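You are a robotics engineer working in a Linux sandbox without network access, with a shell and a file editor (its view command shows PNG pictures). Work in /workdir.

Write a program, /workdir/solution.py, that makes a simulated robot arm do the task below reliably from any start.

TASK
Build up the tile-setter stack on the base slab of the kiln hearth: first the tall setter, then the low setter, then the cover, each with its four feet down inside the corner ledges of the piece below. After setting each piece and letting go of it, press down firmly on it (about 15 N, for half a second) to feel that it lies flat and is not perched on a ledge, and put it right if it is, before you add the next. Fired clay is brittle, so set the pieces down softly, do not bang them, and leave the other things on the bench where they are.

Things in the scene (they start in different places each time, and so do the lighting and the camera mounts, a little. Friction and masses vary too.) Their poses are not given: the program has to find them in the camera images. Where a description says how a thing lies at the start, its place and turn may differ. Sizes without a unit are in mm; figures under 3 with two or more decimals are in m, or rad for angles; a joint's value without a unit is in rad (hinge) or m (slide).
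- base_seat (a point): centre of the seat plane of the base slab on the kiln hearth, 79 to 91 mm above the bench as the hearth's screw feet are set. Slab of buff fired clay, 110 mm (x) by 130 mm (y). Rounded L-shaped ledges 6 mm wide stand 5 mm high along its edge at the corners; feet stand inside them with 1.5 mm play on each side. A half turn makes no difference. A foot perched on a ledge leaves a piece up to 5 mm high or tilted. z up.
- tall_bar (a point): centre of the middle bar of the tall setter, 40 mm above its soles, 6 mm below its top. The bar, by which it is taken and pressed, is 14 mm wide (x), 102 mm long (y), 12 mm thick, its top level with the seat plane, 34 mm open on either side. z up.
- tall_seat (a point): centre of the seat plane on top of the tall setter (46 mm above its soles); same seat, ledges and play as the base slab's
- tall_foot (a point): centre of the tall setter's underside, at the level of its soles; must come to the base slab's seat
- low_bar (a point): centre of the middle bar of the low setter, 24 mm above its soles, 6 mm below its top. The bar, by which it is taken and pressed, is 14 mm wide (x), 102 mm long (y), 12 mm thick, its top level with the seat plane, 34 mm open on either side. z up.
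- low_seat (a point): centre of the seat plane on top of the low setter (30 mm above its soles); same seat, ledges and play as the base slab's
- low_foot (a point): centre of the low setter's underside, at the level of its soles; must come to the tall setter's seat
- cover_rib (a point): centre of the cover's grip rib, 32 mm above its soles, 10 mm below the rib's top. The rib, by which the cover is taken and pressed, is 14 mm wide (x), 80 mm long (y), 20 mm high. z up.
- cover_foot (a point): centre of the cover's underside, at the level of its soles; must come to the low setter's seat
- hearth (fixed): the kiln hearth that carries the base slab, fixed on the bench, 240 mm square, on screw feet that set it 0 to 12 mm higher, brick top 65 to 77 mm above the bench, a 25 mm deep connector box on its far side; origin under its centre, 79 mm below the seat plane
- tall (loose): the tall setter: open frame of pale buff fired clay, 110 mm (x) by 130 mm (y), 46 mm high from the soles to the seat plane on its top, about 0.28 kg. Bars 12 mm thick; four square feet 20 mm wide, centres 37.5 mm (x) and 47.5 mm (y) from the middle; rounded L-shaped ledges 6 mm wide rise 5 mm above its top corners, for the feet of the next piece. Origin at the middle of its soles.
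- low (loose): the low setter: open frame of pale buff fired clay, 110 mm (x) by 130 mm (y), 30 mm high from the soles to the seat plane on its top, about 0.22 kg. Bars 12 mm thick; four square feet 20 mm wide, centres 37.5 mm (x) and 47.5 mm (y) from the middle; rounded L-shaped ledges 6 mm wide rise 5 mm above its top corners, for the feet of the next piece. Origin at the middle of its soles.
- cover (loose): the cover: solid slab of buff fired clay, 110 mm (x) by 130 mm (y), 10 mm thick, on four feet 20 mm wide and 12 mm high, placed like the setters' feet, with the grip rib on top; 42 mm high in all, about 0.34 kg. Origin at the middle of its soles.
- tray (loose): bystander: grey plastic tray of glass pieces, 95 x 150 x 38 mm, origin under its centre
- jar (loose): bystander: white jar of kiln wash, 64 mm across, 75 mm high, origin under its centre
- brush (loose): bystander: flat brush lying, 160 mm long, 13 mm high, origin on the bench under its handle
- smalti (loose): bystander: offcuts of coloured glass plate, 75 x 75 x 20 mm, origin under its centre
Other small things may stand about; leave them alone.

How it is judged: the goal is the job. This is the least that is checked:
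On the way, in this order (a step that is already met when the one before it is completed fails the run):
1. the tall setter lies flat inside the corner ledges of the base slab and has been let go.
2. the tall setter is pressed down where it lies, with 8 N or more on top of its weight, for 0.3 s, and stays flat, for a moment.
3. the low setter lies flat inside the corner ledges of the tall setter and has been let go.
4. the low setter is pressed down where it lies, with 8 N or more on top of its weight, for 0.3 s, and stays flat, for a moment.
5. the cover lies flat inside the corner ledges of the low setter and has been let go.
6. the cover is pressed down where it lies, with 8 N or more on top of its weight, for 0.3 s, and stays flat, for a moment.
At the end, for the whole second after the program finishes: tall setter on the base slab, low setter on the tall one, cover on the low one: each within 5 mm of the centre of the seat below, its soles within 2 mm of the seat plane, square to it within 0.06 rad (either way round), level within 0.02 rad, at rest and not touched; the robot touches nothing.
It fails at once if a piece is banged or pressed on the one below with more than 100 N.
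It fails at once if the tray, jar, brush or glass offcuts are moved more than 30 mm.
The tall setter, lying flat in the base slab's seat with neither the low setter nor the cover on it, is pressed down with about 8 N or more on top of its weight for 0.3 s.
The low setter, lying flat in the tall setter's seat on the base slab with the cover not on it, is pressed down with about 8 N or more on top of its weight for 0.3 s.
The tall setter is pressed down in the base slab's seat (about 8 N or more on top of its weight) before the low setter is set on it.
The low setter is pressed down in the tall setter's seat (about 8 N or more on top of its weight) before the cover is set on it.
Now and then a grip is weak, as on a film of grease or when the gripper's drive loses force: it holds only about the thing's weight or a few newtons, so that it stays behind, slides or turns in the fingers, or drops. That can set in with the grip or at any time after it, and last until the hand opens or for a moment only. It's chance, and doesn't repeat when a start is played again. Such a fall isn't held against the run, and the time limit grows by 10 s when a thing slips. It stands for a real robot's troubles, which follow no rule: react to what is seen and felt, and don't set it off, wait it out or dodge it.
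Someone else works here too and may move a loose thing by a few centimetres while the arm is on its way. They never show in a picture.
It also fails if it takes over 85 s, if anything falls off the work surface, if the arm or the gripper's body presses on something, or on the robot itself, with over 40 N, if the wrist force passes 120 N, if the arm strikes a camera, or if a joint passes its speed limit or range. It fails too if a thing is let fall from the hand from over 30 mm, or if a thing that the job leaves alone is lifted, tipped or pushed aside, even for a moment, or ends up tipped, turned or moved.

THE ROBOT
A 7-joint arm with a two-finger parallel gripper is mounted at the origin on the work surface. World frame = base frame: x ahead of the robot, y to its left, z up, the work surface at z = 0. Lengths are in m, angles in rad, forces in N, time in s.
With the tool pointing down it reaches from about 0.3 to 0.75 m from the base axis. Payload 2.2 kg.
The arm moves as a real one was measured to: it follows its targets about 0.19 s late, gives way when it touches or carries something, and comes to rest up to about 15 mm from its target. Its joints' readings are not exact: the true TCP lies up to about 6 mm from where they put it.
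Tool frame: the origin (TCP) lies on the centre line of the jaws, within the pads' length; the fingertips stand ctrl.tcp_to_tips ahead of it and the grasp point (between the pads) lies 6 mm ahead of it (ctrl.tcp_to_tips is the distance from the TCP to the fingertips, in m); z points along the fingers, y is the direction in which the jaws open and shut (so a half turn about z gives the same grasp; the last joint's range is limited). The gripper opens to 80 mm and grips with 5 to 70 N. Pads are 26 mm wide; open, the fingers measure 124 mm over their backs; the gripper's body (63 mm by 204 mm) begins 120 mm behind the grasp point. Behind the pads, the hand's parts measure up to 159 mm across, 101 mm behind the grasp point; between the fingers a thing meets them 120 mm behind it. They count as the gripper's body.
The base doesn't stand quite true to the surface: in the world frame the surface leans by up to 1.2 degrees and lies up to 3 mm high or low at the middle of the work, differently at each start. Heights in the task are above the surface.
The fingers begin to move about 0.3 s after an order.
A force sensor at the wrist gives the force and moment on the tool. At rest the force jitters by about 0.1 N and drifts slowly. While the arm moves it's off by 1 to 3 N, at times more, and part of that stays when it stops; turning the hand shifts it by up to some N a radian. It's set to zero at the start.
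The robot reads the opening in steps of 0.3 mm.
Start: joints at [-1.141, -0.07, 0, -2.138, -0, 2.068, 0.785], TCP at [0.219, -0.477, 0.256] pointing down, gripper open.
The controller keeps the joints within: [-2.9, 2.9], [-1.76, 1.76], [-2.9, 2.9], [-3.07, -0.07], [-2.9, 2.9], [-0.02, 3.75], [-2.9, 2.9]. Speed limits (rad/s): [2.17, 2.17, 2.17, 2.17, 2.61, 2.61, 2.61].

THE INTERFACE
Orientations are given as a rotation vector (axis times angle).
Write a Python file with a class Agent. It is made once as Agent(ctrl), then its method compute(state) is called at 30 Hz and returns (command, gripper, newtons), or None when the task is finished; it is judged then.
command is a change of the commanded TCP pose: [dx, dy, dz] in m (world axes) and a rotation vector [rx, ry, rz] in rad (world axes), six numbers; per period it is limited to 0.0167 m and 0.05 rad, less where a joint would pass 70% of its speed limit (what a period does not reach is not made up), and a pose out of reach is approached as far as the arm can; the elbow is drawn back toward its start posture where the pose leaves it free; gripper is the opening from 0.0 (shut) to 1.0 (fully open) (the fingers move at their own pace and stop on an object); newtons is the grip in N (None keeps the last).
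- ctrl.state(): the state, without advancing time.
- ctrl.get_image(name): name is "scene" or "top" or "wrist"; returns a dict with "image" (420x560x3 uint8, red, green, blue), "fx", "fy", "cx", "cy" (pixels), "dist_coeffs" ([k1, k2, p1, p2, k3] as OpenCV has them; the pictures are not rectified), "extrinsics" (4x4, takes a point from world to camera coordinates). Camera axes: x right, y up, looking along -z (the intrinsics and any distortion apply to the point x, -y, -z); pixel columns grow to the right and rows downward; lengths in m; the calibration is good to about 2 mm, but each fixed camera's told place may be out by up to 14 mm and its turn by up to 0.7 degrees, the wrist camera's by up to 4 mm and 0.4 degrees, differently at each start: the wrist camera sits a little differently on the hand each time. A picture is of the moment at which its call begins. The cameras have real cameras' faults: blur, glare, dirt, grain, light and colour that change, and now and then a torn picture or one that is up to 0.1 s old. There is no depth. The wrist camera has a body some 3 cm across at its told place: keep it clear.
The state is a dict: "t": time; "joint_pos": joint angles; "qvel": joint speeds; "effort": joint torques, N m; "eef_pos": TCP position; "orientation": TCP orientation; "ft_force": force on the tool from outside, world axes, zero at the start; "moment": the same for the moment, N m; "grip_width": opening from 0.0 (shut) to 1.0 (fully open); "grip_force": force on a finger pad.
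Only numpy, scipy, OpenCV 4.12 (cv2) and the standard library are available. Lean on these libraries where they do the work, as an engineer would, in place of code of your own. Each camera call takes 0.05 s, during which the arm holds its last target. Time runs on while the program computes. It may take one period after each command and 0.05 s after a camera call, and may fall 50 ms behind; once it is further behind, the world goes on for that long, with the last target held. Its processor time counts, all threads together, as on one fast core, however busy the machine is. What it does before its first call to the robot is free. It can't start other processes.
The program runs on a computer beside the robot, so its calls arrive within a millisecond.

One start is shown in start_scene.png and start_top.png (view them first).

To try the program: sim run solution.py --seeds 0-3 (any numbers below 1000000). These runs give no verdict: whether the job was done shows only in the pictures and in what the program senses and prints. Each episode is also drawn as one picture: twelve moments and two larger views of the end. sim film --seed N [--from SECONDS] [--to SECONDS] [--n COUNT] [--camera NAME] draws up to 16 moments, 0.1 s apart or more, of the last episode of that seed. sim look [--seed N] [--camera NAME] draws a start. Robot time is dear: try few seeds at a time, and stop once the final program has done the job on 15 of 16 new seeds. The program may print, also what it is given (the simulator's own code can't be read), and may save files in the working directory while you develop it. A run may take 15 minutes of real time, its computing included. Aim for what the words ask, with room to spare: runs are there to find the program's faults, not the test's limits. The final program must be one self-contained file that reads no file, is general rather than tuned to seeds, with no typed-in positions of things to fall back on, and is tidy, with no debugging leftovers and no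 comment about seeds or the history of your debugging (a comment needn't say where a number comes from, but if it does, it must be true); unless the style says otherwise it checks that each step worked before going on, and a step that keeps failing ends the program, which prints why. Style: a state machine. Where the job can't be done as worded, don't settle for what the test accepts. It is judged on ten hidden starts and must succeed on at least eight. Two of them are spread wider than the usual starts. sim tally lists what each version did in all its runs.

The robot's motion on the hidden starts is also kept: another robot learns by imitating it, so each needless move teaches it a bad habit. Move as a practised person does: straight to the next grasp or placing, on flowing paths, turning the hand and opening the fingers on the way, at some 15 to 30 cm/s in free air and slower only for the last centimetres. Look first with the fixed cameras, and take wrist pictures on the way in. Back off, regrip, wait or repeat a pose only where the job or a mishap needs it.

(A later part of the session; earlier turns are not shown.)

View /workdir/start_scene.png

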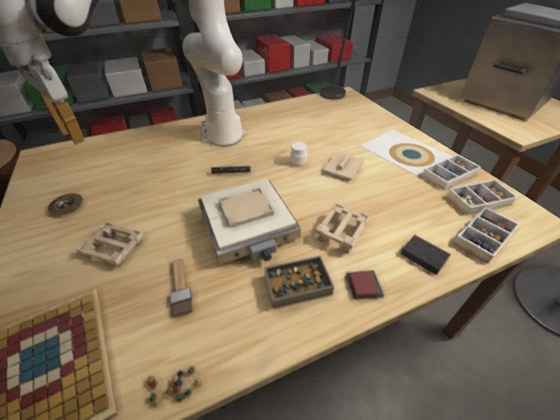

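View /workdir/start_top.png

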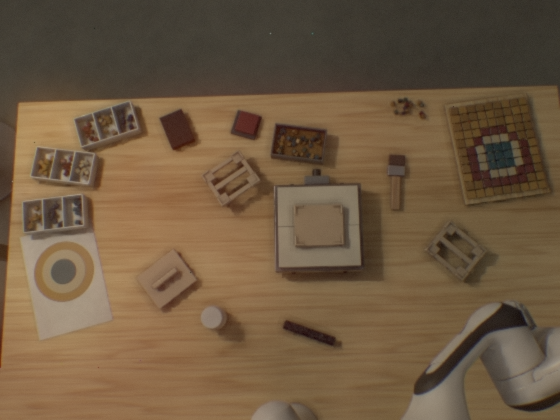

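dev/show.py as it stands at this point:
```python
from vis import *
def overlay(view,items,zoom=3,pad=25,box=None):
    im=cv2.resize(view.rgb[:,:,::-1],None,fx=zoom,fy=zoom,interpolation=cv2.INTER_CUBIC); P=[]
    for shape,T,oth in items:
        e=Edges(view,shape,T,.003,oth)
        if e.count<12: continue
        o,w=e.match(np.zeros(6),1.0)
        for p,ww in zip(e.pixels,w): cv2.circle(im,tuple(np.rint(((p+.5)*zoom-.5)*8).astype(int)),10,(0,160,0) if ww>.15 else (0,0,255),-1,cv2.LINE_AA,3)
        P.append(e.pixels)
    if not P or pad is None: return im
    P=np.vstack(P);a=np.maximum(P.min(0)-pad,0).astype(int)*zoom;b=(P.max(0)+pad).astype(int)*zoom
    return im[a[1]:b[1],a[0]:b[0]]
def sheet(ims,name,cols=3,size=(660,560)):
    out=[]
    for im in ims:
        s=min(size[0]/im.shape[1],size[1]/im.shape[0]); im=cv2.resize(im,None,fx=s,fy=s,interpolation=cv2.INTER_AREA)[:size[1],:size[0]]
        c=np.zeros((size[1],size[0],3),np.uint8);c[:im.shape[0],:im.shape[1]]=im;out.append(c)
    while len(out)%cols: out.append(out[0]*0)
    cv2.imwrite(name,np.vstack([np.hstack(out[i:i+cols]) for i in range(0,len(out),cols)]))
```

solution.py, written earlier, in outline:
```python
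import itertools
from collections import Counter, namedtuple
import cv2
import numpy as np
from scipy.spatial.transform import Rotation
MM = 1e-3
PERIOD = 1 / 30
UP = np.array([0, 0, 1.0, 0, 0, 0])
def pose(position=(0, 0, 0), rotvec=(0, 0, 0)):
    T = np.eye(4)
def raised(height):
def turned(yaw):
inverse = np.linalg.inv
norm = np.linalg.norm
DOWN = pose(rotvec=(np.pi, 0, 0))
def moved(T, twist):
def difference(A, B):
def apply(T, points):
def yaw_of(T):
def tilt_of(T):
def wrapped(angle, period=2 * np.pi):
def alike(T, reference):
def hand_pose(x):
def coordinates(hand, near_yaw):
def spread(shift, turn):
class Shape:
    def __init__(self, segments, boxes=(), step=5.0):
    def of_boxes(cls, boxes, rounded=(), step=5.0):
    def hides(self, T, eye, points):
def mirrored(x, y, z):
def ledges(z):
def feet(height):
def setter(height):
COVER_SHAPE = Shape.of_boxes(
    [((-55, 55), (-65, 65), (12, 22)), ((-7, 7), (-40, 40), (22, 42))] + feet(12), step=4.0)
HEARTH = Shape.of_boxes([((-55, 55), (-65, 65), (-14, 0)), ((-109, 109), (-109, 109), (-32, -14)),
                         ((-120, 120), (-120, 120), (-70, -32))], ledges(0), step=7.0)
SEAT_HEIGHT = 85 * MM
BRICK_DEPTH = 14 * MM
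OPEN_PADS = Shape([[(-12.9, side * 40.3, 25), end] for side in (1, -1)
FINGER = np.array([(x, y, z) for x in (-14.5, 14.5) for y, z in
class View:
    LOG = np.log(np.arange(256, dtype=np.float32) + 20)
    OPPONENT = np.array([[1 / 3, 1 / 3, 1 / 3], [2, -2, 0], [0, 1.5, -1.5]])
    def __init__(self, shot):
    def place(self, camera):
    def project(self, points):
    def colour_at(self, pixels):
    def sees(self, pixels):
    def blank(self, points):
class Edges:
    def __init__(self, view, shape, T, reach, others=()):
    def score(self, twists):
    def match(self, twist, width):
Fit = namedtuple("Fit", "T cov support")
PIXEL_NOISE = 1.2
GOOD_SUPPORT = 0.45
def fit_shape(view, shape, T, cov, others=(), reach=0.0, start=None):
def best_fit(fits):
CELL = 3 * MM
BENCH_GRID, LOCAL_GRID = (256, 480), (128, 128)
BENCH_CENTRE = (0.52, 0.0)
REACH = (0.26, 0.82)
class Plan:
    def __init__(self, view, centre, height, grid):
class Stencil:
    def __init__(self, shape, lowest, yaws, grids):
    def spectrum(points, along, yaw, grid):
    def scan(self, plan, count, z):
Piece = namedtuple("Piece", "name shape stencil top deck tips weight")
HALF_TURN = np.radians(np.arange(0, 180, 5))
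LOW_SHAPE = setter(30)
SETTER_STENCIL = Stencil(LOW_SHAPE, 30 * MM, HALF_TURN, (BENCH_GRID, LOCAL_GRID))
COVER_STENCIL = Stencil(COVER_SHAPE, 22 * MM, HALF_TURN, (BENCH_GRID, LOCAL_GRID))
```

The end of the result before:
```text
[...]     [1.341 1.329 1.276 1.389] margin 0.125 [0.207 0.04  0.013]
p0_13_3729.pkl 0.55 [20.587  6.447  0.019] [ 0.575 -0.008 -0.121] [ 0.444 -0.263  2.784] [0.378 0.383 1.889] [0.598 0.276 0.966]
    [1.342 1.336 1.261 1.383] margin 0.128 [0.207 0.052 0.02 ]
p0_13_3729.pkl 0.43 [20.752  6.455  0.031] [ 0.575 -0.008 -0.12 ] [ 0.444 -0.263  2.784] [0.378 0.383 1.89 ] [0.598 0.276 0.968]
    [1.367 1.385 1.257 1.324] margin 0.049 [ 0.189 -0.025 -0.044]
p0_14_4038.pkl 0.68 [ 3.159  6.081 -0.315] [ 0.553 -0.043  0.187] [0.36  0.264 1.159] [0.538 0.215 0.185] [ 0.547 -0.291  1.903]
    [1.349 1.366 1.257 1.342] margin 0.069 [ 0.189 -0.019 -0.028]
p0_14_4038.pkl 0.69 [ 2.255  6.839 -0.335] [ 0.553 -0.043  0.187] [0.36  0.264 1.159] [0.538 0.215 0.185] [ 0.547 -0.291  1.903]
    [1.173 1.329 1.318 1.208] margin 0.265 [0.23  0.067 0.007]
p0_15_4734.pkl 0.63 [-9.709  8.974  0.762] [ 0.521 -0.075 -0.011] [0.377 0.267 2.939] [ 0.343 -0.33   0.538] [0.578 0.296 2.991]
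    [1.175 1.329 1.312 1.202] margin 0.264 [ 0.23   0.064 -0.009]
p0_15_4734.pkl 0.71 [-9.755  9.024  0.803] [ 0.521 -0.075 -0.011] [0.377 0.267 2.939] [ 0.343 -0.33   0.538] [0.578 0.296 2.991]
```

```bash
cd /workdir; cat > dev/suffix.py <<'E'


# ---- development logging
import pickle as _pk, os as _os
np.set_printoptions(precision=2, suppress=True, linewidth=200)
_U = np.array([1e3, 1e3, 1e3, 57.3, 57.3, 57.3])
_Base = Agent
class _Ctrl:
    def __init__(s, c, o): s.c, s.o, s.tcp_to_tips = c, o, c.tcp_to_tips
    def state(s): return s.c.state()
    def get_image(s, n):
        im = s.c.get_image(n); s.o.pics.append(dict(t=s.o.t, cam=n, shot=im, st=s.o.state, fits=[], name=s.o.name)); return im
class Agent(_Base):
    def __init__(s, c):
        s.pics, s.log, s.name, s.lines = [], [], '', []
        super().__init__(_Ctrl(c, s))
    def say(s, *a): s.lines.append('%.2f ' % s.t + ' '.join(map(str, a)))
    def machine(s):
        st = s.survey
        while st:
            s.name = st.__name__; s.say('==', s.name)
            st = yield from st()
    def note(s, view, kind, T):
        s.pics[-1].update(camera=view.camera, mask=view.mask); s.pics[-1]['fits'].append((kind, T))
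    def see_hearth(s, view, P):
        b = s.hearth.T; r = super().see_hearth(view, P); s.note(view, 'hearth', s.hearth.T)
        s.say('  hearth', r, '%.2f' % _last[0].support, difference(s.hearth.T, b) * _U, 'v', view.velocity[:3] * 1e3, 'tilt', s.hearth.T[:2, 2] * 57.3); return r
    def see_piece(s, view):
        b = s.track.T; r = super().see_piece(view); s.note(view, len(s.stack), s.track.T)
        s.say('  piece', r, '%.2f' % _last[0].support, difference(s.track.T, b) * _U, 'v', view.velocity[:3] * 1e3, 'z %.1f' % (s.track.T[2, 3] * 1e3), 'tilt', s.track.T[:2, 2] * 57.3); return r
    def see_held(s, view):
        del _fits[:]; r = super().see_held(view); s.note(view, len(s.stack), view.hand @ s.held)
        nom = inverse(raised(s.piece.tips + s.tip_length) @ turned(np.pi / 2) @ DOWN)
        s.say('  held', r, np.array([f.support for f in _fits]), difference(s.held, nom) * _U, 'free', difference(_fits[1].T, nom) * _U); return r
    def lie_of(s, T):
        r = super().lie_of(T); rel = inverse(s.seat) @ alike(T, s.seat)
        tips = apply(inverse(s.seat), s.arm.hand[:3, 3])[2] - s.tip_length - s.piece.top
        s.say('  LIE', s.name, difference(rel, np.eye(4)) * _U, 'sup %.2f' % _fits[-1].support, 'tips %.2f' % (tips * 1e3), 'F', s.force)
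        if s.name == 'press': s.pics[-1]['fits'].append((len(s.stack), T))
        return r
    def compute(s, st):
        try:
            r = super().compute(st)
        except Exception:
            import traceback; print(traceback.format_exc()); r = None
        s.log.append(dict(st=st, name=s.name, ref=s.arm.reference(st['t'] - .1), target=s.arm.target, cmd=r, n=len(s.stack), push=s.arm.push))
        if r is not None and s.t > 83: r = None
        if r is None:
            key = '%d' % int(s.pics[1]['shot']['extrinsics'][0, 3] * 1e6 % 99991)
            print('log', key)
            _pk.dump(dict(log=s.log, pics=s.pics, lines=s.lines), open('/workdir/dev/data/r_%s.pkl' % key, 'wb'))
            open('/workdir/dev/data/r_%s.txt' % key, 'w').write('\n'.join(s.lines) + '\n')
        return r
_fits, _last = [], [None]
_fs = fit_shape
def fit_shape(*a, **k):
    f = _fs(*a, **k); _fits.append(f); del _fits[:-12]; return f
_acc = Track.accept
def _accept(s, fit, view): _last[0] = fit; return _acc(s, fit, view)
Track.accept = _accept
E
cat > dev/go.sh <<'E'
#!/bin/bash
cd /workdir; cat solution.py dev/suffix.py $2 > dev/logged.py; sim run dev/logged.py --seeds $1
E
chmod +x dev/go.sh; time dev/go.sh 0; cat $(ls -t dev/data/r_*.txt | head -1)
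```

```text
seed 0: ran (33.62 s, 0.32 s of it while the program computed)
  peaks (forces smoothed over 0.04 s; joint_speed as a share of its limit): {'wrist_N': 14.83, 'joint_speed': 0.46}
  printed:
    12.2 s: the tall setter is pressed and lies flat.
    21.9 s: the low setter is pressed and lies flat.
    31.6 s: the cover is pressed and lies flat.
    log 658
seed 0 drawn, picture: /workdir/pics/film_19_0.png
1 run
0.00 == survey
0.40 == reach
3.62   piece True 0.51 [-9.83 -4.16  6.47  0.22 -0.03  1.56] v [ 36.76 287.37 -78.79] z 6.4 tilt [-0.03 -0.26]
3.88   piece True 0.60 [ 1.1  -1.12  1.56  0.03 -0.08 -0.08] v [ 58.07 126.55 -85.16] z 8.0 tilt [-0.11 -0.29]
4.10   piece True 0.67 [ 0.64 -0.    0.88 -0.11  0.02  0.03] v [-47.07   5.98 -32.49] z 8.9 tilt [-0.09 -0.18]
4.32   piece True 0.70 [-0.07  0.07  0.21  0.02 -0.02 -0.01] v [ 25.92 -17.41 -27.32] z 9.1 tilt [-0.11 -0.21]
4.53   piece True 0.69 [ 0.07  0.06  0.16  0.05 -0.03 -0.  ] v [  1.27   2.06 -86.24] z 9.2 tilt [-0.14 -0.26]
4.90 == grip
5.53 == carry
6.02   held True [0.64 0.64] [-0.65 -0.06 -0.96  0.01 -0.   -0.07] free [-0.35 -0.1  -1.21  0.04  0.27 -0.15]
6.63   held True [0.59 0.59] [-0.56 -0.1  -1.12  0.01 -0.01 -0.13] free [-0.44 -0.11 -1.37  0.03  0.02 -0.23]
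7.25   held True [0.55 0.55] [-0.5  -0.16 -1.21 -0.01 -0.01 -0.11] free [-0.34 -0.21 -1.36 -0.04  0.07 -0.14]
7.60   held True [0.56 0.57] [-0.47 -0.21 -1.23 -0.02 -0.04 -0.15] free [-0.68 -0.21 -1.55 -0.02 -0.41 -0.25]
7.60   hearth True 0.46 [-3.86 -2.18 -1.82 -0.6   0.65  1.44] v [ 103.73 -308.24    3.68] tilt [0.52 0.62]
7.88   held True [0.59 0.62] [-0.5  -0.24 -1.11 -0.02 -0.17 -0.12] free [-1.82 -0.13 -2.11 -0.03 -2.16 -0.22]
7.88   hearth True 0.73 [-0.5   0.57  1.52  0.4  -0.19 -0.31] v [ 15.38 -92.68 -59.49] tilt [0.34 0.22]
8.17   held True [0.58 0.59] [-0.4  -0.23 -1.09 -0.02 -0.16 -0.12] free [-0.81 -0.1  -1.86  0.04 -0.95 -0.24]
8.17   hearth True 0.74 [ 0.1  -0.06 -0.09  0.1  -0.   -0.04] v [ -3.18 -14.63  -1.54] tilt [0.33 0.12]
8.17 == set_down
9.15   held True [0.61 0.61] [-0.42 -0.22 -0.88 -0.05 -0.15 -0.08] free [-1.25  0.   -1.83 -0.08 -1.48 -0.22]
9.15   hearth True 0.78 [ 0.01 -0.12 -0.44  0.17 -0.11  0.03] v [ 0.11 -0.34  0.39] tilt [ 0.22 -0.05]
9.15   LIE set_down [ 0.96  0.09  0.14 -0.15 -0.14  0.11] sup 0.78 tips -23.76 F [-1.81 -1.06  0.58]
9.15 == release
10.45 == press
12.03   hearth True 0.75 [-0.81 -0.14  0.07  0.07 -0.   -0.01] v [ 0.21  1.19 -0.51] tilt [ 0.22 -0.12]
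12.03   LIE press [ 1.53  0.18  0.15 -0.47 -0.47  0.28] sup 0.63 tips -1.29 F [-0.51 -1.32 14.46]
12.20 == reach
13.48   piece True 0.66 [-2.52 -3.14  2.53 -0.14  0.03  1.28] v [  25.17 -278.56 -123.85] z 2.5 tilt [0.02 0.13]
13.77   piece True 0.68 [-0.81  0.16 -0.02  0.04  0.   -0.04] v [   1.   -184.5  -131.06] z 2.5 tilt [0.02 0.09]
13.98   piece True 0.72 [-0.27  0.35  0.27 -0.14 -0.07 -0.02] v [ 12.24   0.06 -73.83] z 2.7 tilt [-0.05  0.23]
14.20   piece True 0.71 [-0.07 -0.04 -0.12 -0.06 -0.02  0.02] v [ 11.55   8.57 -32.75] z 2.6 tilt [-0.07  0.29]
14.42   piece True 0.70 [ 0.05  0.04 -0.07 -0.07 -0.02  0.01] v [ -3.5   -0.03 -91.77] z 2.5 tilt [-0.08  0.35]
14.78 == grip
15.42 == carry
15.90   held True [0.65 0.65] [-0.11  0.04 -1.15  0.03 -0.05  0.02] free [-0.19  0.06 -1.27  0.09 -0.33  0.04]
16.52   held True [0.62 0.63] [-0.09 -0.02 -1.28  0.04 -0.09  0.07] free [-0.28  0.01 -2.02  0.04 -0.73  0.08]
17.03   held True [0.52 0.52 0.52 0.53 0.5 ] [-0.12 -0.05 -1.42 -0.   -0.06  0.05] free [-0.14 -0.08 -1.66 -0.03 -0.04  0.06]
17.03   hearth True 0.71 [-0.4  -0.25  0.62  0.07 -0.03  0.06] v [-29.28 287.32   6.24] tilt [ 0.19 -0.19]
17.30   held True [0.57 0.58] [-0.1  -0.13 -1.34 -0.06  0.    0.05] free [ 0.2  -0.23 -1.11 -0.15  0.63  0.09]
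17.30   hearth True 0.67 [ 0.45 -0.18 -0.01  0.06 -0.02 -0.02] v [ -8.76 126.19 -27.9 ] tilt [ 0.17 -0.25]
17.58   held True [0.58 0.6 ] [-0.19 -0.18 -1.39 -0.07 -0.06  0.03] free [-0.51 -0.21 -1.7  -0.17 -0.63  0.02]
17.58   hearth True 0.77 [ 0.4  -0.06 -0.08  0.04 -0.   -0.04] v [  4.4  -10.26 -22.78] tilt [ 0.17 -0.29]
17.87   held True [0.61 0.61] [-0.21 -0.2  -1.42 -0.1  -0.06  0.02] free [-0.34 -0.2  -1.64 -0.21 -0.31  0.03]
17.87   hearth True 0.81 [-0.07 -0.01  0.01  0.04 -0.    0.01] v [ 3.21 -1.07 -0.56] tilt [ 0.17 -0.33]
17.87 == set_down
18.85   held True [0.63 0.64] [-0.23 -0.19 -1.33 -0.12 -0.07  0.03] free [-0.34 -0.17 -1.36 -0.27 -0.26  0.05]
18.85   hearth True 0.76 [-0.   -0.02 -0.08  0.04 -0.    0.  ] v [ 0.69 -0.47  1.69] tilt [ 0.16 -0.37]
18.85   LIE set_down [ 0.66 -0.   -0.3  -0.1  -0.16 -0.14] sup 0.76 tips -23.64 F [-0.62 -0.86 -0.66]
18.85 == release
20.15 == press
21.77   hearth True 0.71 [-0.57  0.07 -0.21  0.01 -0.   -0.01] v [0.58 0.92 0.45] tilt [ 0.16 -0.38]
21.77   LIE press [ 1.15 -0.18 -0.58 -0.36 -0.53 -0.09] sup 0.56 tips -1.46 F [-0.58 -0.41 14.65]
21.93 == reach
23.15   piece True 0.65 [-8.83 -2.11  9.   -0.09 -0.09  1.03] v [ 127.66  247.61 -149.61] z 9.0 tilt [-0.08  0.08]
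23.43   piece True 0.70 [ 0.75  0.02 -0.02  0.14  0.01  0.01] v [  61.67  145.89 -165.88] z 9.0 tilt [-0.07 -0.06]
23.65   piece True 0.71 [ 0.1   0.02 -0.47  0.11  0.1  -0.02] v [-11.48   2.92 -47.06] z 8.5 tilt [ 0.03 -0.17]
23.87   piece True 0.68 [-0.15  0.08 -0.19  0.08  0.04  0.  ] v [  1.11  -2.66 -26.94] z 8.3 tilt [ 0.07 -0.25]
24.08   piece True 0.71 [-0.04  0.05 -0.26  0.12  0.04 -0.02] v [  0.66  -3.34 -87.52] z 8.1 tilt [ 0.11 -0.37]
24.45 == grip
25.08 == carry
25.57   held True [0.7 0.7] [ 0.18 -0.09 -1.08  0.05 -0.02 -0.09] free [ 0.1  -0.16 -1.23  0.14 -0.29 -0.22]
26.18   held False [0.38 0.38 0.42 0.38 0.42] [ 0.18 -0.09 -1.08  0.05 -0.02 -0.09] free [ 0.1  -0.25 -1.38  0.04 -0.93 -0.06]
26.60   held True [0.53 0.55 0.55 0.54 0.53] [ 0.4   0.03 -1.25  0.01 -0.02 -0.08] free [ 0.18 -0.27 -0.39  0.12 -1.01 -0.24]
26.60   hearth True 0.68 [ 1.14 -0.4   0.53 -0.    0.02 -0.05] v [-133.46 -304.63    2.12] tilt [ 0.18 -0.38]
26.88   held True [0.49 0.49 0.5  0.49 0.5 ] [ 0.41 -0.15 -0.79  0.04 -0.05 -0.06] free [ 0.33 -0.33 -0.33  0.1  -0.34 -0.09]
26.88   hearth True 0.74 [-0.62  0.23 -0.17 -0.03  0.02  0.01] v [ -62.47 -113.04  -38.21] tilt [ 0.2  -0.35]
27.17   held True [0.48 0.47 0.55 0.48 0.45] [ 2.56 -0.37 -0.62  0.13 -1.15  0.05] free [ 1.12 -0.33 -0.16  0.1   0.62  0.13]
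27.17   hearth True 0.78 [-0.06 -0.07 -0.17  0.01  0.01  0.01] v [  1.53  -0.73 -18.33] tilt [ 0.21 -0.36]
27.45   held True [0.48 0.48] [ 2.14 -0.39 -0.56  0.16 -1.05  0.02] free [ 1.71 -0.4  -0.5   0.18 -0.94 -0.02]
27.45   hearth True 0.77 [-0.01 -0.02 -0.04 -0.    0.    0.01] v [ 2.28  3.51 -2.3 ] tilt [ 0.21 -0.35]
27.45 == set_down
28.50   held False [0.32 0.31 0.34 0.31 0.29] [ 2.14 -0.39 -0.56  0.16 -1.05  0.02] free [ 2.13 -0.36 -0.43  0.13 -1.16  0.04]
28.50   hearth True 0.63 [-0.01  0.09  0.01  0.04 -0.   -0.  ] v [ 0.16  0.77 -2.03] tilt [ 0.21 -0.39]
28.50   LIE set_down [ 0.69 -0.04 -0.83 -0.02 -0.14  0.22] sup 0.63 tips -17.44 F [-0.78 -1.23 -0.61]
28.50 == release
29.77 == press
31.38   hearth True 0.80 [-0.56 -0.04 -0.28 -0.    0.01  0.  ] v [-0.78  1.91 -1.66] tilt [ 0.22 -0.39]
31.38   LIE press [ 0.88  2.38 -2.09 -0.66  0.15  0.14] sup 0.53 tips -1.16 F [-0.47 -0.74 14.59]
31.55 == withdraw

real	1m21.847s
user	0m0.058s
sys	0m0.027s
```

View /workdir/pics/film_19_0.png

```bash
cd /workdir/dev; cat > ov.py <<'E'
import sys;sys.path.insert(0,'..')
import pickle
from solution import *
from show import sheet
def view_of(p):
    v=View(p['shot']);v.rgb=p['shot']['image']
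    if 'camera' in p: v.place(p['camera']);v.mask=p['mask']
    return v
def draw(v,items,zoom=3,crop=None):
    im=cv2.resize(v.rgb[:,:,::-1],None,fx=zoom,fy=zoom,interpolation=cv2.INTER_CUBIC)
    for sh,T,col in items:
        P=apply(T,sh.points);k=v.sees(v.project(P)[None])[0]>0
        for s2,T2,_ in items: k&=~s2.hides(T2,v.eye,P)
        for p in v.project(P[k]): cv2.circle(im,tuple(np.rint(((p+.5)*zoom-.5)*8).astype(int)),11,col,-1,cv2.LINE_AA,3)
    return im if crop is None else im[crop[1]*zoom:crop[3]*zoom,crop[0]*zoom:crop[2]*zoom]
if __name__=='__main__':
    d=pickle.load(open('data/r_%s.pkl'%sys.argv[1],'rb'));I=[]
    crop=None if 'full' in sys.argv else (90,40,400,320)
    for t in [float(a) for a in sys.argv[2:] if a!='full']:
        p=min(d['pics'],key=lambda p:abs(p['t']+.05-t));v=view_of(p)
        im=draw(v,[(HEARTH if k=='hearth' else PIECES[k].shape,T,(255,0,0) if k=='hearth' else (0,150,0)) for k,T in p['fits']],crop=crop).copy()
        cv2.putText(im,'%.2f %s'%(p['t'],p['name']),(10,40),0,1.2,(0,0,255),2);I.append(im)
    sheet(I,'o.png',3 if len(I)>4 else 2,(660,600) if len(I)>4 else (930,840))
E
python3 ov.py 658 9.15 12.03 21.77 25.57 26.18 26.88 27.45 28.5 31.38
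```

View /workdir/dev/o.png

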